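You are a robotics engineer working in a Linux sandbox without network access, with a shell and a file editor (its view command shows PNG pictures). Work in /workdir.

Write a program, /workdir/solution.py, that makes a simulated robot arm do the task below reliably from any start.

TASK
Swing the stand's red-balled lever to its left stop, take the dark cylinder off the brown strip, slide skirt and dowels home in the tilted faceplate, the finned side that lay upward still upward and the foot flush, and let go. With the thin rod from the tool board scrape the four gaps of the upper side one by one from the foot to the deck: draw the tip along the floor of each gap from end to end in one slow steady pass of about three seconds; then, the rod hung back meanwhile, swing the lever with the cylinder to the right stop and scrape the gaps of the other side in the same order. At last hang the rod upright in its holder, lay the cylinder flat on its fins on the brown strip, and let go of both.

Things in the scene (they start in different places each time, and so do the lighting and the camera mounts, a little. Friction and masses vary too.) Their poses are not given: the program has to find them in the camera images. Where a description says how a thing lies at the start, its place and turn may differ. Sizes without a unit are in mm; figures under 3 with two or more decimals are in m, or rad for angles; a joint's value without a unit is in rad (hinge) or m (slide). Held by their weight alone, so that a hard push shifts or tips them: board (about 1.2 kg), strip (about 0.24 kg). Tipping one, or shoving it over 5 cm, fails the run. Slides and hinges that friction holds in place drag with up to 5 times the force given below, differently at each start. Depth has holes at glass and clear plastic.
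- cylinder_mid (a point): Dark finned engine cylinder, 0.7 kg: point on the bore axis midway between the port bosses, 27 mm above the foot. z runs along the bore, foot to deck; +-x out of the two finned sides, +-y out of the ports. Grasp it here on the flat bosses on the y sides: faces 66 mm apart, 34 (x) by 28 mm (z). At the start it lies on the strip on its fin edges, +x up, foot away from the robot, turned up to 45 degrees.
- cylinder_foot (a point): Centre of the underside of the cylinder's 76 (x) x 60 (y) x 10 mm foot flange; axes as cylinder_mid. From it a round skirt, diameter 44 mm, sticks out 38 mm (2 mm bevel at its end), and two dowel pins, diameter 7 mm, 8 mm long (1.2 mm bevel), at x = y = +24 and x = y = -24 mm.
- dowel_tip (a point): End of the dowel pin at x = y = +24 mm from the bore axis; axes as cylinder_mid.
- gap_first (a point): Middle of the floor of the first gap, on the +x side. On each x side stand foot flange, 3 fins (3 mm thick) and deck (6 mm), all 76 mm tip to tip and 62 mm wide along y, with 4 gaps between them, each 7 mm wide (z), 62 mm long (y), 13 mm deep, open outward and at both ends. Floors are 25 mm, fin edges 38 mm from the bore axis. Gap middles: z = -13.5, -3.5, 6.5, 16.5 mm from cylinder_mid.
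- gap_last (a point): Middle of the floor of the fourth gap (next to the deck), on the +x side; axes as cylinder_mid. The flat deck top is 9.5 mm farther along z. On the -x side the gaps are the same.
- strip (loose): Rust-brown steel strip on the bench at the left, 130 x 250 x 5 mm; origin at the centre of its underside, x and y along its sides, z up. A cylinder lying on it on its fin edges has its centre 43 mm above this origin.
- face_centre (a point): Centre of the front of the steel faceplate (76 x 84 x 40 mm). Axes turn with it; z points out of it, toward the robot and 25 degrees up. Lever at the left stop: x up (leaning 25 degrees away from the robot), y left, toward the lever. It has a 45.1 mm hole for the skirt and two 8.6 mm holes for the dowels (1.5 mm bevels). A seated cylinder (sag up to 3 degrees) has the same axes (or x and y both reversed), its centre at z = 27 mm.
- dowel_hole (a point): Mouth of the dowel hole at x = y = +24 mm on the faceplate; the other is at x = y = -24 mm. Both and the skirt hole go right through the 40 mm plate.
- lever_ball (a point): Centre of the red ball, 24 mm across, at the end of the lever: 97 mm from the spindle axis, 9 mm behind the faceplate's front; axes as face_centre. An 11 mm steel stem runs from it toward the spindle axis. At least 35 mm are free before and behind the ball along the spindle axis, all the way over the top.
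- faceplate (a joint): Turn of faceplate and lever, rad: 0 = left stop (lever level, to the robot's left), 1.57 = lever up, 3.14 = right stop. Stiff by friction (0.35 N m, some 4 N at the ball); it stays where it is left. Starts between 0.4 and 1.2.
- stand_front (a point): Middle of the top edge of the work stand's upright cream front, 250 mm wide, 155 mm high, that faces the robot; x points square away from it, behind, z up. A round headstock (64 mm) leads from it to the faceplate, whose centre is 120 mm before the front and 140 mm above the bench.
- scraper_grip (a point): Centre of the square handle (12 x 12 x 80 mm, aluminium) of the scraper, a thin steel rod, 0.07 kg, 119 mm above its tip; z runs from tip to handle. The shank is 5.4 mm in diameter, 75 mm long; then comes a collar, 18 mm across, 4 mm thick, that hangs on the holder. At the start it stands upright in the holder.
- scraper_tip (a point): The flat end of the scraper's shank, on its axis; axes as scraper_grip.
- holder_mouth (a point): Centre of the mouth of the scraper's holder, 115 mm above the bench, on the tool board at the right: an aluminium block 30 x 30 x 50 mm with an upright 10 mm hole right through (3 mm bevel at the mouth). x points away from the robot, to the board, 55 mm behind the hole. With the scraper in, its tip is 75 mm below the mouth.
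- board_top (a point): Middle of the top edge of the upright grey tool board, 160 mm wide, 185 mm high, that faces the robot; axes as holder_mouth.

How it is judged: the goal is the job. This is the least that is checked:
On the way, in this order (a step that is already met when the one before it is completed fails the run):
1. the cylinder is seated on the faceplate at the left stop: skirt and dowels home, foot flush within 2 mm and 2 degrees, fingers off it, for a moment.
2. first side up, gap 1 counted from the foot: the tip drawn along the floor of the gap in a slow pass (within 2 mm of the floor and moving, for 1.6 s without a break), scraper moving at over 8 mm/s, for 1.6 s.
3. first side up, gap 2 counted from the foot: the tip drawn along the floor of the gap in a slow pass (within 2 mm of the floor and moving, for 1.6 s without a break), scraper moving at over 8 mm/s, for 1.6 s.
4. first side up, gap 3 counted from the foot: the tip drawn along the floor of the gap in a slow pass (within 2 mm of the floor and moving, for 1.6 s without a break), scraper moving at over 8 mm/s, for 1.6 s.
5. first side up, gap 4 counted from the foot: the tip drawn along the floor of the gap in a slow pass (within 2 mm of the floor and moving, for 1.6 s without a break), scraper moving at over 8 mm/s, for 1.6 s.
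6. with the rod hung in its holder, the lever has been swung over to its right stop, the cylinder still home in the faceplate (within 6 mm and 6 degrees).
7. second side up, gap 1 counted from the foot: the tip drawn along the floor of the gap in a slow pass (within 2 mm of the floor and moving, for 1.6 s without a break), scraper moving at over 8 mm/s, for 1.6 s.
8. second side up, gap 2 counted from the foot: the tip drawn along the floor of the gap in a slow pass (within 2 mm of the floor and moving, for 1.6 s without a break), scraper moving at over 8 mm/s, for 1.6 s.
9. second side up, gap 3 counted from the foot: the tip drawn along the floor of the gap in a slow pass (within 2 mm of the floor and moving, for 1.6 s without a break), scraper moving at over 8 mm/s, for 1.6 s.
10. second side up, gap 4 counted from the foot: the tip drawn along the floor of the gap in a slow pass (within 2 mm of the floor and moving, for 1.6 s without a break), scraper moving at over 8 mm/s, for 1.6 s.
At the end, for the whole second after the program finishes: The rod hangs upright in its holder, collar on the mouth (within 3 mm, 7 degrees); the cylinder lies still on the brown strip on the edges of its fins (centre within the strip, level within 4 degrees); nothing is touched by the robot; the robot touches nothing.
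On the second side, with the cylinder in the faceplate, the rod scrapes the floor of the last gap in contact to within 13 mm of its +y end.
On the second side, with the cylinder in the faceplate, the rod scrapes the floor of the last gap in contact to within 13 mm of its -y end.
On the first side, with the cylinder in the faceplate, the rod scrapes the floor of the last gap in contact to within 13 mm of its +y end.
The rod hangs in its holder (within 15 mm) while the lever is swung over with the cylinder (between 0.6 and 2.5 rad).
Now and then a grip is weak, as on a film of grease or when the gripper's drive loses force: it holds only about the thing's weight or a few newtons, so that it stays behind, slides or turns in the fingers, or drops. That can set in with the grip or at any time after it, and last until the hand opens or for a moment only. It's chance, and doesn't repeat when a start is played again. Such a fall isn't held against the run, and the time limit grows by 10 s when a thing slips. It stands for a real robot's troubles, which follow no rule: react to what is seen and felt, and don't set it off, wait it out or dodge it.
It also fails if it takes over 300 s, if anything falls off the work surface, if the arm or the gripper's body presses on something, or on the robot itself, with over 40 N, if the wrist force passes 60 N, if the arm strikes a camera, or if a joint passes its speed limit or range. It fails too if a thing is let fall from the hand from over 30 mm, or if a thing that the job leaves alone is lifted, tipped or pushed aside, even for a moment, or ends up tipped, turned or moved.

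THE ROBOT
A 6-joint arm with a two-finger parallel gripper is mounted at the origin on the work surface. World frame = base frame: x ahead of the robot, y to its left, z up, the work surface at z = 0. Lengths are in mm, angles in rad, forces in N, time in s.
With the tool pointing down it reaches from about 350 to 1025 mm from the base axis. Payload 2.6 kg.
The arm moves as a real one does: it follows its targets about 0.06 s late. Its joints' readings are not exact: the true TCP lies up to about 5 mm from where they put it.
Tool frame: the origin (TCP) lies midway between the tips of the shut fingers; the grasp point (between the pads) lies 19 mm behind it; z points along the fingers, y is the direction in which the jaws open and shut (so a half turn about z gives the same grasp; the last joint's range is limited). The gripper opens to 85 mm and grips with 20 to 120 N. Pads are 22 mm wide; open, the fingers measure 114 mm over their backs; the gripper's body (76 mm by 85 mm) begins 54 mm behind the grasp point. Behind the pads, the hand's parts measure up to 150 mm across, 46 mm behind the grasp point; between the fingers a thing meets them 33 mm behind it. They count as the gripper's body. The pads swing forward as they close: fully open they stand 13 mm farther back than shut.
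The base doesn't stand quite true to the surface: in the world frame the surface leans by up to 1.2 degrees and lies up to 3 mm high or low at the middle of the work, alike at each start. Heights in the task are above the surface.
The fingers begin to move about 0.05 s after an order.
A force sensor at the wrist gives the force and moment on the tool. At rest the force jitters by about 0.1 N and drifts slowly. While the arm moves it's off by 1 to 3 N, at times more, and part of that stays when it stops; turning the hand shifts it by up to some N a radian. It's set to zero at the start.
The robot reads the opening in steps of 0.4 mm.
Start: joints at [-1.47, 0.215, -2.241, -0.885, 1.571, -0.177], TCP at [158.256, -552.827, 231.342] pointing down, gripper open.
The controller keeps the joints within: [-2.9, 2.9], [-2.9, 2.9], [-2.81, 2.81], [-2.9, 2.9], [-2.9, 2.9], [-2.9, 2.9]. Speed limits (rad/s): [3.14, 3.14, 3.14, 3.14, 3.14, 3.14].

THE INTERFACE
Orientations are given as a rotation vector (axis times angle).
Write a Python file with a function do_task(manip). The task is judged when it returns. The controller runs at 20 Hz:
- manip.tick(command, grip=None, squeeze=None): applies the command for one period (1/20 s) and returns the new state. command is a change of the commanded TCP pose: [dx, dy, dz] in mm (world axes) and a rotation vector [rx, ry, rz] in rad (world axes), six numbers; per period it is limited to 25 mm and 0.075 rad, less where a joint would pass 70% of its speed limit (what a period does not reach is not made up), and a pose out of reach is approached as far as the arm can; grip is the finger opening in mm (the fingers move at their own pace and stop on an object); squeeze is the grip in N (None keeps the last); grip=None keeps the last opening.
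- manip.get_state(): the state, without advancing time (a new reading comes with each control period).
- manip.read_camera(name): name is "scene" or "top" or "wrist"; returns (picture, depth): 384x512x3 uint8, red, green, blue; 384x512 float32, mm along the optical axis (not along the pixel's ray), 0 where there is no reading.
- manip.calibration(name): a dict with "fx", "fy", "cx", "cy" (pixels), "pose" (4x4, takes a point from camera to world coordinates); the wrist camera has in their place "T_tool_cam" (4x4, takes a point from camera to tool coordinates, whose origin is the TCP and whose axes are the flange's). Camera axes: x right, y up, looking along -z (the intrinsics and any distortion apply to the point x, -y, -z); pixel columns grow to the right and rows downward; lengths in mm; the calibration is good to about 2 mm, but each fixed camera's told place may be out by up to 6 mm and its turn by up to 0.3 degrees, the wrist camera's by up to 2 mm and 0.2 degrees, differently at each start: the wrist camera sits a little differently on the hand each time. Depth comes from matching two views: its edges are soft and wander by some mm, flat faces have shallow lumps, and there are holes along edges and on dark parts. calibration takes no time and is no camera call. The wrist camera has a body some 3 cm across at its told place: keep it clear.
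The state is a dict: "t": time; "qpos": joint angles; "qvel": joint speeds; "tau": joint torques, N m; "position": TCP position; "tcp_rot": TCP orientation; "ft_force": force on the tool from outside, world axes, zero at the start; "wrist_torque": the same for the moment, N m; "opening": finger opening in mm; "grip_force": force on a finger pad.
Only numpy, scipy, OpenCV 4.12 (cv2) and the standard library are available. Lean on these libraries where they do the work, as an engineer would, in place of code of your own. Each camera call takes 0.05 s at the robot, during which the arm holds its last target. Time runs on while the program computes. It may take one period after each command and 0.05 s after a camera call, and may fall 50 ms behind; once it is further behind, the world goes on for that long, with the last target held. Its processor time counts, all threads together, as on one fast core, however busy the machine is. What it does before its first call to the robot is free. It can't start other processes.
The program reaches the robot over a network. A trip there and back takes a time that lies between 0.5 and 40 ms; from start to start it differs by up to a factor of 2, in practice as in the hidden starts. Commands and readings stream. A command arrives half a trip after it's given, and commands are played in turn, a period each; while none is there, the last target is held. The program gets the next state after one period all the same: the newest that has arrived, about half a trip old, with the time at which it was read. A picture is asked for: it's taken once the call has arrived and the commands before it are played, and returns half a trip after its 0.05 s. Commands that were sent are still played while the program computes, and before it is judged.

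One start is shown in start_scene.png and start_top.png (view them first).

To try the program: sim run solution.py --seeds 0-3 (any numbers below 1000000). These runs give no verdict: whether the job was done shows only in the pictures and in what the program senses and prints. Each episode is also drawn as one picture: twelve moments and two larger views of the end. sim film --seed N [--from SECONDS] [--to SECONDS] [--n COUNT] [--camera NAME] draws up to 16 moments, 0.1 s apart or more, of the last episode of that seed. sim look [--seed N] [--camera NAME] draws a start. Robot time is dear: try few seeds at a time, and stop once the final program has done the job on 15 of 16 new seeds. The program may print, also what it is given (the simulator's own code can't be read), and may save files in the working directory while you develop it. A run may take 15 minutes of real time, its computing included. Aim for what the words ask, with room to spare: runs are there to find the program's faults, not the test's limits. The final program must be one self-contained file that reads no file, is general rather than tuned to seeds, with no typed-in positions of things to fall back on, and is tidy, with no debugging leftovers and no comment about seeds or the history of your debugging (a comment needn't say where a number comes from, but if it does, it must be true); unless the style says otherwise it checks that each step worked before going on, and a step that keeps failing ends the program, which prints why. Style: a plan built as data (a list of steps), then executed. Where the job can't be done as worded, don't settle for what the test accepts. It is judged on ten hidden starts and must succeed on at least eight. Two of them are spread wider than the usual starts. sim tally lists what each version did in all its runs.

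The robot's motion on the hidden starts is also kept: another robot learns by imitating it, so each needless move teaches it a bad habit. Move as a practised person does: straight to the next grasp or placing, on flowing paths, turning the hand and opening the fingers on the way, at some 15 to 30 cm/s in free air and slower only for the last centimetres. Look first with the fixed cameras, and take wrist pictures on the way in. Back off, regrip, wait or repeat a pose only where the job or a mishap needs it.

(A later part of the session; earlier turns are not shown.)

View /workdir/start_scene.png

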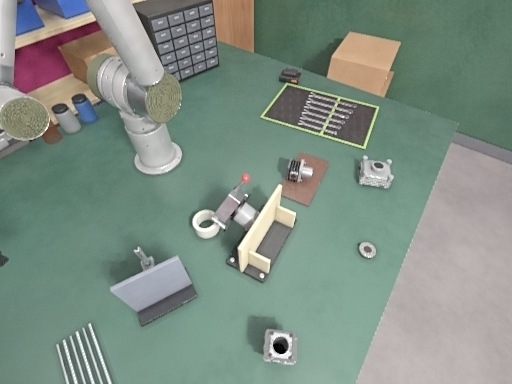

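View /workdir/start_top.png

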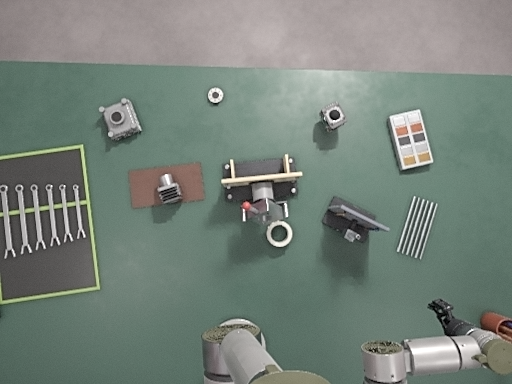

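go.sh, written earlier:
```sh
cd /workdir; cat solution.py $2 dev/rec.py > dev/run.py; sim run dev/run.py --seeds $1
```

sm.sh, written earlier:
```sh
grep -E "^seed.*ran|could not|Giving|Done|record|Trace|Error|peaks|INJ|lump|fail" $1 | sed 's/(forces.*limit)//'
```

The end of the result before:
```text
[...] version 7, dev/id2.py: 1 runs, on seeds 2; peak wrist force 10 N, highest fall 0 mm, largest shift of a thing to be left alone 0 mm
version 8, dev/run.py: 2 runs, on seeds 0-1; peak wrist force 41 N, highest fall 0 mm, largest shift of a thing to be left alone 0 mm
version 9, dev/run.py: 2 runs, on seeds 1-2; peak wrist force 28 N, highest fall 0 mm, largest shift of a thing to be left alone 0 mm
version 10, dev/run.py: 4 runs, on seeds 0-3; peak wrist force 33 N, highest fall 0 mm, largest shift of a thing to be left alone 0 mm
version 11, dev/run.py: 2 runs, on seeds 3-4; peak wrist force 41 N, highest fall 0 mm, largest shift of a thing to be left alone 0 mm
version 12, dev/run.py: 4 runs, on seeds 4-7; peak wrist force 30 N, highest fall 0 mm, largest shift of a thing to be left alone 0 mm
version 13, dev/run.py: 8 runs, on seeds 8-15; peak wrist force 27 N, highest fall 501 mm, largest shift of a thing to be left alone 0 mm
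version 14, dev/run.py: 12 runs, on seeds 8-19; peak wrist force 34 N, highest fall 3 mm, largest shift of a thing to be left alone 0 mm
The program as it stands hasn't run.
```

```bash
cd /workdir && sed -n 1,560p solution.py
```

```bash
cd /workdir && sed -n 560,860p solution.py
```

```bash
cd /workdir && sed -n 860,1200p solution.py; cat dev/go.sh dev/fault.py dev/ed.py dev/sm.sh
```

```text
"""Seat a finned cylinder in a work stand, scrape its gaps on both sides, and put everything back.

The job is the list PLAN at the end of this file. Each step checks its own result; if it fails, its remedy
is run and it is tried again. Poses are 4x4 matrices in the robot's frame, lengths are in mm, forces in N.
"""
from collections import namedtuple

import cv2
import numpy as np
from scipy.optimize import least_squares
from scipy.spatial.transform import Rotation, Slerp

DT = 0.05
X, Y, Z = np.eye(3)


class StepFailed(Exception):
    """A step did not have the result it should have."""


def require(condition, complaint):
    if not condition:
        raise StepFailed(complaint)


# ---------------------------------------------------------------- geometry

def pose(position=(0, 0, 0), rotvec=(0, 0, 0)):
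    T = np.eye(4)
    T[:3, :3] = Rotation.from_rotvec(rotvec).as_matrix()
    T[:3, 3] = position
    return T


def turn(rotvec):
    return pose(rotvec=rotvec)


def shifted(T, offset):
    """T moved by an offset given in world axes."""
    return pose(offset) @ T


def backed(hand, distance):
    """A pose of the hand, drawn back along its fingers."""
    return hand @ pose(-distance * Z)


def inverse(T):
    return np.linalg.inv(T)


def to_world(T, points):
    return np.asarray(points, float) @ T[:3, :3].T + T[:3, 3]


def to_local(T, points):
    return (points - T[:3, 3]) @ T[:3, :3]


def rotvec_of(T):
    return Rotation.from_matrix(T[:3, :3]).as_rotvec()


def difference(T, origin):
    """Shift and rotation vector from one pose to another, in world axes."""
    return np.r_[T[:3, 3] - origin[:3, 3], rotvec_of(T @ inverse(origin))]


def close_to(T, other, distance, angle):
    d = difference(T, other)
    return np.linalg.norm(d[:3]) < distance and np.linalg.norm(d[3:]) < angle


def heading(axis):
    return np.arctan2(axis[1], axis[0])


def wrap(angle, period):
    return (angle + period / 2) % period - period / 2


def within(points, centre, half):
    """The points inside a box."""
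    return points[(np.abs(points - centre) < half).all(axis=1)]


def middle(values):
    """Halfway between the two ends of a spread of values, stragglers aside."""
    return np.percentile(values, (1, 99), axis=0).mean(axis=0)


# ---------------------------------------------------------------- the things

FACE_ON_STAND = pose((-120, 0, 140), np.radians(25 - 90) * Y)   # seen from the bench below the stand's front
BALL = np.array([0, 97.0, -9.0])          # in the faceplate's frame
LEFT, RIGHT = 0.0, np.pi                  # the lever's stops

LYING = turn(-np.pi / 2 * Y)              # the cylinder on its fins, foot toward +x
FOOT, SKIRT = 27.0, 38.0                  # from its middle to its foot, and on to the skirt's end
GAPS = (-13.5, -3.5, 6.5, 16.5)
FLOOR, FIN_EDGE = 25.0, 38.0
CYLINDER_WEIGHT = 6.9

SHANK, HANDLE_TOP = 75.0, 88.0            # below and above the collar's underside, the origin of the rod's frame
TIP = np.array([0, 0, -SHANK])

# Orientations of the hand, and its poses in the frames of the things it holds.
HAND_DOWN = turn(np.pi * X)
JAWS_ON_BOSSES = turn(-np.pi / 2 * Y) @ turn(np.pi * Z)         # these two point along -x of cylinder or faceplate
JAWS_ALONG_BORE = JAWS_ON_BOSSES @ turn(np.pi / 2 * Z)
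CYLINDER_GRASP = pose((-9, 0, 0)) @ JAWS_ON_BOSSES
ROD_GRASP = pose((0, 0, 44)) @ HAND_DOWN

FAST, CARRY, NEAR = 280.0, 230.0, 110.0   # mm/s
TURN_RATE = 1.15                          # rad/s
TRAVEL_HEIGHT = 220.0                     # the fingertips pass over everything at this height
PASS_END, BESIDE = 28.0, 37.0             # y of the rod's axis at a gap's end, and clear of the fins
PASS_TIME, PASS_FORCE = 3.0, 6.0


# Shapes are signed distances of points given in the thing's frame.

def box(P, centre, half):
    q = np.abs(P - centre) - half
    return np.linalg.norm(np.maximum(q, 0), axis=1) + np.minimum(q.max(axis=1), 0)


def pin(P, centre, radius, half_length):
    """A round bar along z."""
    P = P - centre
    a, b = np.hypot(P[:, 0], P[:, 1]) - radius, np.abs(P[:, 2]) - half_length
    return np.hypot(np.maximum(a, 0), np.maximum(b, 0)) + np.minimum(np.maximum(a, b), 0)


def stand_shape(P, lever):
    """Faceplate, ball, headstock and front, in the frame that the faceplate has at the left stop."""
    Q = to_local(turn(-lever * Z), P)
    plate = np.maximum(box(Q, (0, 0, -20), (38, 42, 20)), 22.55 - np.hypot(Q[:, 0], Q[:, 1]))
    return np.minimum.reduce([plate, np.linalg.norm(Q - BALL, axis=1) - 12, pin(P, (0, 0, -95), 32, 50),
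                              box(to_world(FACE_ON_STAND, P), (6, 0, 85), (6, 125, 70))])


def cylinder_outline(P):
    """The cylinder with its gaps filled in, for coarse fits."""
    return np.minimum(box(P, (0, 0, -0.5), (38, 31, 26.5)), pin(P, (0, 0, -46), 22, 19))


def cylinder_shape(P):
    from_fin = P - np.outer(np.clip(np.round((P[:, 2] - 1.5) / 10), -1, 1) * 10, Z)
    return np.minimum.reduce([box(P, (0, 0, -22), (38, 30, 5)), box(from_fin, (0, 0, 1.5), (38, 31, 1.5)),
                              box(P, (0, 0, 23), (38, 31, 3)), box(P, (0, 0, 0), (25, 25, 24)),
                              box(P, (0, 0, 0), (17, 33, 14)), pin(P, (0, 0, -46), 22, 19)])


def rod_shape(P):
    return np.minimum.reduce([box(P, (0, 0, 44), (6, 6, 40)), pin(P, (0, 0, 86), 4.5, 2), pin(P, (0, 0, 2), 9, 2),
                              pin(P, TIP / 2, 2.7, SHANK / 2)])


Fit = namedtuple("Fit", "pose extra support")


def fit(shape, points, start, spread, extra=(), gates=(12, 3.5), count=700):
    """Fit a shape to the depth points that lie within ever narrower gates of it.

    `spread` is the expected error of `start` in its six coordinates (0: held fixed), followed by that of the
    shape's `extra` parameters. The fit's support is the number of points that end up on the shape.
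    """
    spread = np.asarray(spread, float)
    free = spread > 0

    def unpack(u):
        x = np.zeros(len(spread))
        x[free] = u * spread[free]
        return start @ pose(x[:3], x[3:6]), np.add(extra, x[6:])

    def distance(u, P):
        T, more = unpack(u)
        return shape(to_local(T, P), *more)

    u = np.zeros(free.sum())
    points = points[np.abs(distance(u, points)) < gates[0] + 8]
    for gate in gates:
        P = points[np.abs(distance(u, points)) < gate]
        P = P[::len(P) // count + 1]
        if len(P) < 20:
            return Fit(*unpack(u), 0)
        u = least_squares(lambda v: np.r_[distance(v, P), 2 * v], u, loss="soft_l1", f_scale=0.8,
                          ftol=1e-3, max_nfev=10).x
    return Fit(*unpack(u), int((np.abs(distance(u, points)) < 1.5).sum()))


def likeliest(shape, points, guesses):
    """Of many poses, the one in which the shape passes near the most points."""
    points = points[::len(points) // 400 + 1]
    return min(guesses, key=lambda T: np.minimum(np.abs(shape(to_local(T, points))), 8).sum())


# ---------------------------------------------------------------- pictures

class View:
    """One picture with its depth, placed in the world."""

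    def __init__(self, picture, depth, calibration, camera):
        self.picture, self.depth, self.camera = picture, depth, camera
        self.focal = np.array([calibration["fx"], -calibration["fy"]])
        self.centre = np.array([calibration["cx"], calibration["cy"]])
        rows, columns = np.indices(depth.shape)
        rays = np.dstack([(columns - self.centre[0]) / self.focal[0], (rows - self.centre[1]) / self.focal[1],
                          -np.ones(depth.shape)])
        self.cloud = to_world(camera, rays * depth[..., None])
        self.valid = depth > 0
        self.red, self.green, self.blue = picture.astype(np.float32).transpose(2, 0, 1)

    def is_smooth(self):
        """Pixels whose depth is not blurred across an edge."""
        kernel = np.ones((5, 5), np.uint8)
        nearest = cv2.erode(np.where(self.valid, self.depth, np.float32(1e4)), kernel)
        return self.valid & (cv2.dilate(self.depth, kernel) - nearest < 0.06 * self.depth)

    def is_red(self):
        return self.valid & (self.red > 1.6 * self.green) & (self.red > 1.5 * self.blue) & (self.red > 40)

    def surface(self, centre, radius):
        P = self.cloud[self.is_smooth() & (np.abs(self.cloud[..., 2] - centre[2]) < radius)]
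        return P[np.linalg.norm(P - centre, axis=1) < radius]

    def sample(self, image, points):
        """Values of an image of this view at a 2-D array of world points."""
        q = to_local(self.camera, points)
        pixels = (self.centre + self.focal * q[..., :2] / -q[..., 2:]).astype(np.float32)
        return cv2.remap(image.astype(np.float32), pixels, None, cv2.INTER_LINEAR)


class Relief:
    """Heights of what stands on the bench, widened by a margin."""
    CELL, CORNER, SIZE = 5.0, np.array([-200, -1100]), (280, 440)

    def __init__(self, points):
        self.grid = np.zeros(self.SIZE, np.float32)
        np.maximum.at(self.grid, self.cells(points), points[:, 2])
        self.grid = cv2.dilate(self.grid, cv2.getStructuringElement(cv2.MORPH_ELLIPSE, (5, 5)))

    def cells(self, points):
        index = np.clip(((points[..., :2] - self.CORNER) / self.CELL).astype(int), 0, np.subtract(self.SIZE, 1))
        return index[..., 0], index[..., 1]

    def clearance(self, points):
        return points[..., 2] - self.grid[self.cells(points)]


def blobs(mask, least):
    """Connected regions of at least so many pixels, largest first."""
    _, labels, stats, _ = cv2.connectedComponentsWithStats(mask.astype(np.uint8))
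    areas = stats[:, cv2.CC_STAT_AREA]
    return [labels == i for i in np.argsort(-areas) if i and areas[i] >= least]


def bench_frame(points):
    """The frame on the bench's plane that lies nearest to the world frame."""
    P = points[np.abs(points[:, 2]) < 30][::9]
    for tolerance in (10, 4, 3, 2):
        A = np.c_[P[:, :2], np.ones(len(P))]
        plane = np.linalg.lstsq(A, P[:, 2], rcond=None)[0]
        P = P[np.abs(A @ plane - P[:, 2]) < tolerance]
    return pose((0, 0, plane[2]), (plane[1], -plane[0], 0))


def top_edges(cloud, mask, length):
    """For each upright of this length, the frame on the bench below its middle, x away from the robot."""
    frames = []
    for blob in blobs(mask, 30):
        P = cloud[blob][:, :2]
        mean = P.mean(axis=0)
        along = np.linalg.svd(P - mean, full_matrices=False)[2][0]
        across = np.array([along[1], -along[0]])
        extent = (P - mean) @ along
        if abs(np.ptp(extent) - length) < 0.25 * length:
            frames.append(pose((*(mean + along * middle(extent)), 0), heading(across * np.sign(across @ mean)) * Z))
    return frames


def finger_middle(view):
    """The y at which a wrist view, placed in the tool frame, shows the middle between the fingers."""
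    P = within(view.cloud[view.valid], (11, 0, -25), (6, 70, 13))
    sides = [P[P[:, 1] > 0], P[P[:, 1] < 0]]
    require(min(map(len, sides)) > 100, "the wrist camera does not show the fingers")
    return np.mean([Q[Q[:, 0] > np.percentile(Q[:, 0], 70) - 1.5, 1].mean() for Q in sides])


def gap_shift(view, image, cylinder, across, along, reach):
    """How far along the bore an image shows fins (high) and gaps (low) from their expected place, and how well."""
    z = np.arange(*along, 0.1)
    metal = (np.abs(z[:, None] - GAPS).min(axis=1) > 3.5) & (z < 26)
    margin = round(reach / 0.1)
    y, z = np.meshgrid(np.arange(*across), along[0] + 0.1 * np.arange(-margin, len(z) + margin), indexing="ij")
    profile = view.sample(image, to_world(cylinder, np.dstack([np.full(z.shape, FIN_EDGE - 2), y, z]))).mean(axis=0)
    match = cv2.matchTemplate(profile[None], metal.astype(np.float32)[None], cv2.TM_CCOEFF_NORMED)[0]
    return 0.1 * (match.argmax() - margin), match.max()


def shank_shift(view, rod):
    """How far along the rod's y axis the two edges of its shank show from their expected place."""
    z, y = np.meshgrid(np.arange(3, 30, 1.5) - SHANK, 0.1 * np.arange(-45, 46), indexing="ij")
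    strip = view.sample(view.picture, to_world(rod, np.dstack([np.zeros(z.shape), y, z])))
    edges = np.linalg.norm(strip[:, 10:] - strip[:, :-10], axis=2)
    pairs = np.sqrt(edges[:, :-54] * edges[:, 54:]).mean(axis=0)
    return 0.1 * (pairs.argmax() - len(pairs) // 2)


# ---------------------------------------------------------------- the arm

JOINT_AXES = np.array([Z, Y, -Y, Y, Z, -Y])       # with all joints at zero
JOINT_POINTS = np.array([(0, 0, 0), (0, 0, 325.2), (0, 0, 769.1), (0, 0, 1143.1), (0, 101.5, 0), (0, 0, 1377.6)])
START = (158.256, -552.827, 231.342)              # the TCP as the controller has it at the start, pointing down
STICTION = np.array([2.9, 3.7, 3.3, 3.9, 3.3, 2.8]) * 1e-3      # servo error at which each joint starts to move
SERVO_CATCH_UP = 0.2                              # share of its error that a servo's integrator takes on per period
SERVO_HOLD_FORCE = 4.0                            # contact force from which the integrators are about to stand still
SENSOR = np.array([0, 0, -219.0])                 # the point that wrist moments refer to, in the tool frame


def jacobian(joints, tcp):
    T, columns = np.eye(4), []
    for axis, point, angle in zip(JOINT_AXES, JOINT_POINTS, joints):
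        direction = T[:3, :3] @ axis
        columns.append(np.r_[np.cross(direction, tcp - to_world(T, point)), direction])
        T = T @ pose(point, axis * angle) @ pose(-point)
    return np.array(columns).T


def smooth_path(start, legs, blend):
    """One pose per period through (pose, speed) legs, with corners and ends rounded over `blend` seconds."""
    poses = np.array([start] + [T for T, _ in legs])
    rotations = Rotation.from_matrix(poses[:, :3, :3])
    lengths = np.linalg.norm(np.diff(poses[:, :3, 3], axis=0), axis=1)
    angles = (rotations[1:] * rotations[:-1].inv()).magnitude()
    times = np.r_[0, np.cumsum(np.maximum(lengths / [v for _, v in legs], angles / TURN_RATE) + 1e-4)]
    window = np.hanning(round(blend / DT) + 2)[1:-1]
    t = np.clip(DT * np.arange(2 - len(window), np.ceil(times[-1] / DT) + len(window)), 0, times[-1])
    quaternions = Slerp(times, rotations)(t).as_quat()
    quaternions[1:] *= np.cumprod(np.sign((quaternions[1:] * quaternions[:-1]).sum(axis=1)))[:, None]
    columns = [np.interp(t, times, c) for c in poses[:, :3, 3].T] + list(quaternions.T)
    rows = np.array([np.convolve(c, window / window.sum(), "valid") for c in columns]).T
    return [pose(p, r) for p, r in zip(rows[:, :3], Rotation.from_quat(rows[:, 3:]).as_rotvec())]


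class Arm:
    """Keeps the hand's target pose and moves it, freely or giving way to contact."""

    def __init__(self, manip):
        self.manip = manip
        self.state = manip.get_state()
        self.target = self.sent = pose(START, heading(self.hand[:3, 0]) * Z) @ HAND_DOWN
        self.friction, self.integral = np.zeros(6), np.zeros(6)
        self.force_zero, self.moment_zero = np.zeros(3), np.zeros(3)
        self.mount = None                         # the wrist camera in the tool frame
        self.grip = None                          # width and squeeze while something is grasped

    @property
    def hand(self):
        return pose(self.state["position"], self.state["tcp_rot"])

    @property
    def opening(self):
        return self.state["opening"]

    @property
    def force(self):
        return self.state["ft_force"] - self.force_zero

    def moment_about(self, point):
        lever = to_world(self.hand, SENSOR) - point
        return 1000 * (self.state["wrist_torque"] - self.moment_zero) + np.cross(lever, self.force)

    def tare(self):
        self.force_zero, self.moment_zero = self.state["ft_force"].copy(), self.state["wrist_torque"].copy()

    def step(self, target, grip=None, squeeze=None, touching=True):
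        """Go to a nearby target in one period.

        A joint that reverses sticks for some millimetres of the hand's travel, so the command leads the target
        by the servo error that gets each joint moving, until the servo's own integrator has taken that on.
        """
        J = jacobian(self.state["qpos"], self.state["position"])
        motion = np.linalg.solve(J, difference(target, self.target))
        self.friction = np.clip(self.friction + 15 * motion, -STICTION, STICTION)
        lead = self.friction - self.integral
        if not touching or np.linalg.norm(self.force) < SERVO_HOLD_FORCE:
            self.integral += SERVO_CATCH_UP * lead
        sent = turn(J[3:] @ lead) @ target
        sent[:3, 3] = target[:3, 3] + J[:3] @ lead
        self.state = self.manip.tick(difference(sent, self.sent), grip, squeeze)
        self.target, self.sent = target, sent

    def settle(self):
        """Let the arm catch up in free air, and take the force it then reads as zero."""
        for _ in range(8):
            self.step(self.target, touching=False)
            if np.abs(self.state["qvel"]).max() < 0.012:
                break
        if not close_to(self.hand, self.target, 6, 0.03):       # the controller has left out part of a move
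            self.target, self.sent = self.hand, self.hand @ inverse(self.target) @ self.sent
        self.tare()

    def move(self, *legs, blend=0.5, grip=None, grip_after=0.0, limit=25, wary=True):
        """Move through free air. Stops at a force above `limit`, and if the grip on a held thing gives way."""
        for i, T in enumerate(smooth_path(self.target, legs, blend)):
            stride = difference(T, self.target)
            self.step(T, grip if i * DT >= grip_after else None, touching=False)
            if np.linalg.norm(self.force) > limit:
                self.step(shifted(self.target, -2 * stride[:3]))
                raise StepFailed("the hand ran into something")
            if self.grip and not (self.holds_firmly() if wary else self.holds()):
                for share in (0.7, 0.4, 0.15):
                    self.step(shifted(self.target, share * stride[:3]), touching=False)
                raise StepFailed("the grip gave way")

    def give(self, axes, gain=0.02, slack=1.5):
        """The displacement for one period that eases the contact force along the given unit vectors."""
        axes = np.atleast_2d(axes)
        f = axes @ self.force
        return np.clip(gain * (f - np.clip(f, -slack, slack)), -0.6, 0.6) @ axes

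    def lower(self, down, force, reach):
        """Creep on until the force is felt; False if it is not within reach."""
        for _ in range(round(reach / 0.7)):
            self.step(shifted(self.target, 0.7 * down))
            if self.force @ down < -force:
                return True
        return False

    def grasp(self, width, squeeze):
        """Shut the fingers, gently at the end, centring the hand on what they meet."""
        jaws = self.target[:3, 1]
        order = width + 6
        for _ in range(60):
            centred = abs(self.force @ jaws) < 4
            if centred and self.state["grip_force"] > 12 or order < width - 4:
                break
            if centred and self.opening < order + 5:
                order -= 1
            self.step(shifted(self.target, self.give(jaws, gain=0.03)), order, 20)
        for _ in range(8):
            self.step(shifted(self.target, self.give(self.target[:3, 1:3].T)), 0, squeeze)
            if self.state["grip_force"] > 0.8 * squeeze:
                break
        self.grip = width, squeeze
        require(self.holds_firmly(), "the fingers have no firm hold")

    def holds(self):
        return self.grip is not None and -9 < self.opening - self.grip[0] < 6 and self.state["grip_force"] > 0.05

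    def holds_firmly(self):
        return self.holds() and -5 < self.opening - self.grip[0] < 2 and self.state["grip_force"] > 0.5 * self.grip[1]

    def release(self, opening):
        """Start to open the fingers, and wait until they are off the thing."""
        self.grip, clear = None, min(self.opening + 8, opening - 2)
        for _ in range(20):
            self.step(self.target, opening, touching=False)
            if self.opening > clear:
                break
        self.tare()

    def overview(self):
        calibration = self.manip.calibration("top")
        return View(*self.manip.read_camera("top"), calibration, calibration["pose"])

    def glance(self):
        """A wrist view. The first one also serves to centre the camera on the fingers."""
        picture, depth = self.manip.read_camera("wrist")
        calibration = self.manip.calibration("wrist")
        self.state = self.manip.get_state()
        if self.mount is None:
            told = calibration["T_tool_cam"]
            self.mount = shifted(told, -finger_middle(View(picture, depth, calibration, told)) * Y)
        return View(picture, depth, calibration, self.hand @ self.mount)

    def inspect(self):
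        self.settle()
        return self.glance()


# ---------------------------------------------------------------- the scene

class Scene:
    """Where the things are, as last seen."""

    def __init__(self, view):
        """Find everything roughly in a view from above."""
        reach = np.hypot(view.cloud[..., 0], view.cloud[..., 1])
        area = view.valid & (view.cloud[..., 0] > 200) & (reach > 300) & (reach < 1000)
        self.bench = bench_frame(view.cloud[area])
        P = to_local(self.bench, view.cloud)
        height, r, g, b = P[..., 2], view.red, view.green, view.blue

        cream = area & (np.abs(height - 150) < 14) & (r > 1.06 * b) & (g > 1.04 * b) & (r < 1.3 * g)
        fronts = top_edges(P, cream, 240)
        balls = blobs(area & view.is_red() & (height > 110), 6)
        require(fronts and balls, "the stand is not to be seen")
        self.face = self.bench @ fronts[0] @ pose(-6 * X) @ FACE_ON_STAND     # as at the left stop
        self.lever = self.lever_angle(np.median(view.cloud[balls[0]], axis=0) - 9 * Z)

        off_stand = np.linalg.norm(view.cloud - self.face[:3, 3], axis=2) > 115
        boards = top_edges(P, area & off_stand & (np.abs(height - 182) < 14), 150)
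        require(boards, "the tool board is not to be seen")
        self.holder = self.bench @ boards[0] @ pose((-60, 0, 115))

        brown = [P[m][:, :2] for m in blobs(area & (np.abs(height - 5) < 8) & (r > 1.05 * g) & (r > 1.05 * b), 150)]
        require(brown, "the strip is not to be seen")
        strip = np.vstack([q for q in brown if np.linalg.norm(q.mean(axis=0) - brown[0].mean(axis=0)) < 220])
        self.strip = self.bench @ pose((*cv2.minAreaRect(strip.astype(np.float32))[0], 0))

        lumps = [view.cloud[m] for m in blobs(area & (height > 45) & (height < 95), 150)]
        lumps = [Q for Q in lumps if np.linalg.norm(Q.mean(axis=0) - self.strip[:3, 3]) < 170]
        require(lumps, "the cylinder is not to be seen")
        self.cylinder = self.lying_cylinder(lumps[0], np.radians(np.arange(-84, 85, 6)))
        self.fixtures = view.cloud[view.valid & (reach > 250) & (height < 200)
                                   & (np.linalg.norm(view.cloud - self.cylinder[:3, 3], axis=2) > 80)]

    @property
    def up(self):
        return self.bench[:3, 2]

    @property
    def plate(self):
        return self.face @ turn(-self.lever * Z)

    def height(self, points):
        return to_local(self.bench, points)[..., 2]

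    def lever_angle(self, ball):
        x, y, _ = to_local(self.face, ball)
        return np.pi / 2 - np.arctan2(y, x)

    def short_of_home(self, cylinder):
        """How far a cylinder stands out of the faceplate; infinite if it is off the spindle axis."""
        x, y, z = to_local(self.face, cylinder[:3, 3])
        return z - FOOT if np.hypot(x, y) < 25 else np.inf

    def hanging_rod(self):
        """The rod in its holder, turned so that the hand need not spin on its way to the gaps."""
        return self.holder @ turn((heading(-self.face[:3, 1]) - heading(self.holder[:3, 0])) * Z)

    def lying_cylinder(self, points, headings):
        """The cylinder on its fins that best explains a lump of depth points."""
        x, y, _ = to_local(self.bench, points).mean(axis=0)
        guesses = [self.bench @ pose((x, y, 42), a * Z) @ LYING @ pose(13 * Z) for a in headings]
        return fit(cylinder_outline, points, likeliest(cylinder_outline, points, guesses), (0, 10, 10, 0.2, 0, 0)).pose

    def align(self, view):
        """Move the rough scene to where the wrist camera sees bench and stand."""
        bench = bench_frame(view.cloud[view.valid & (view.depth < 600)])
        level = bench @ inverse(self.bench)
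        self.bench, self.face = bench, level @ self.face
        rough = self.face[:3, 3]
        self.face = shifted(self.face, self.see_ball(view) - to_world(self.plate, BALL))
        self.see_stand(view, (8, 8, 8, 0.03, 0.01, 0, 0.15))
        error = self.face[:3, 3] - rough
```

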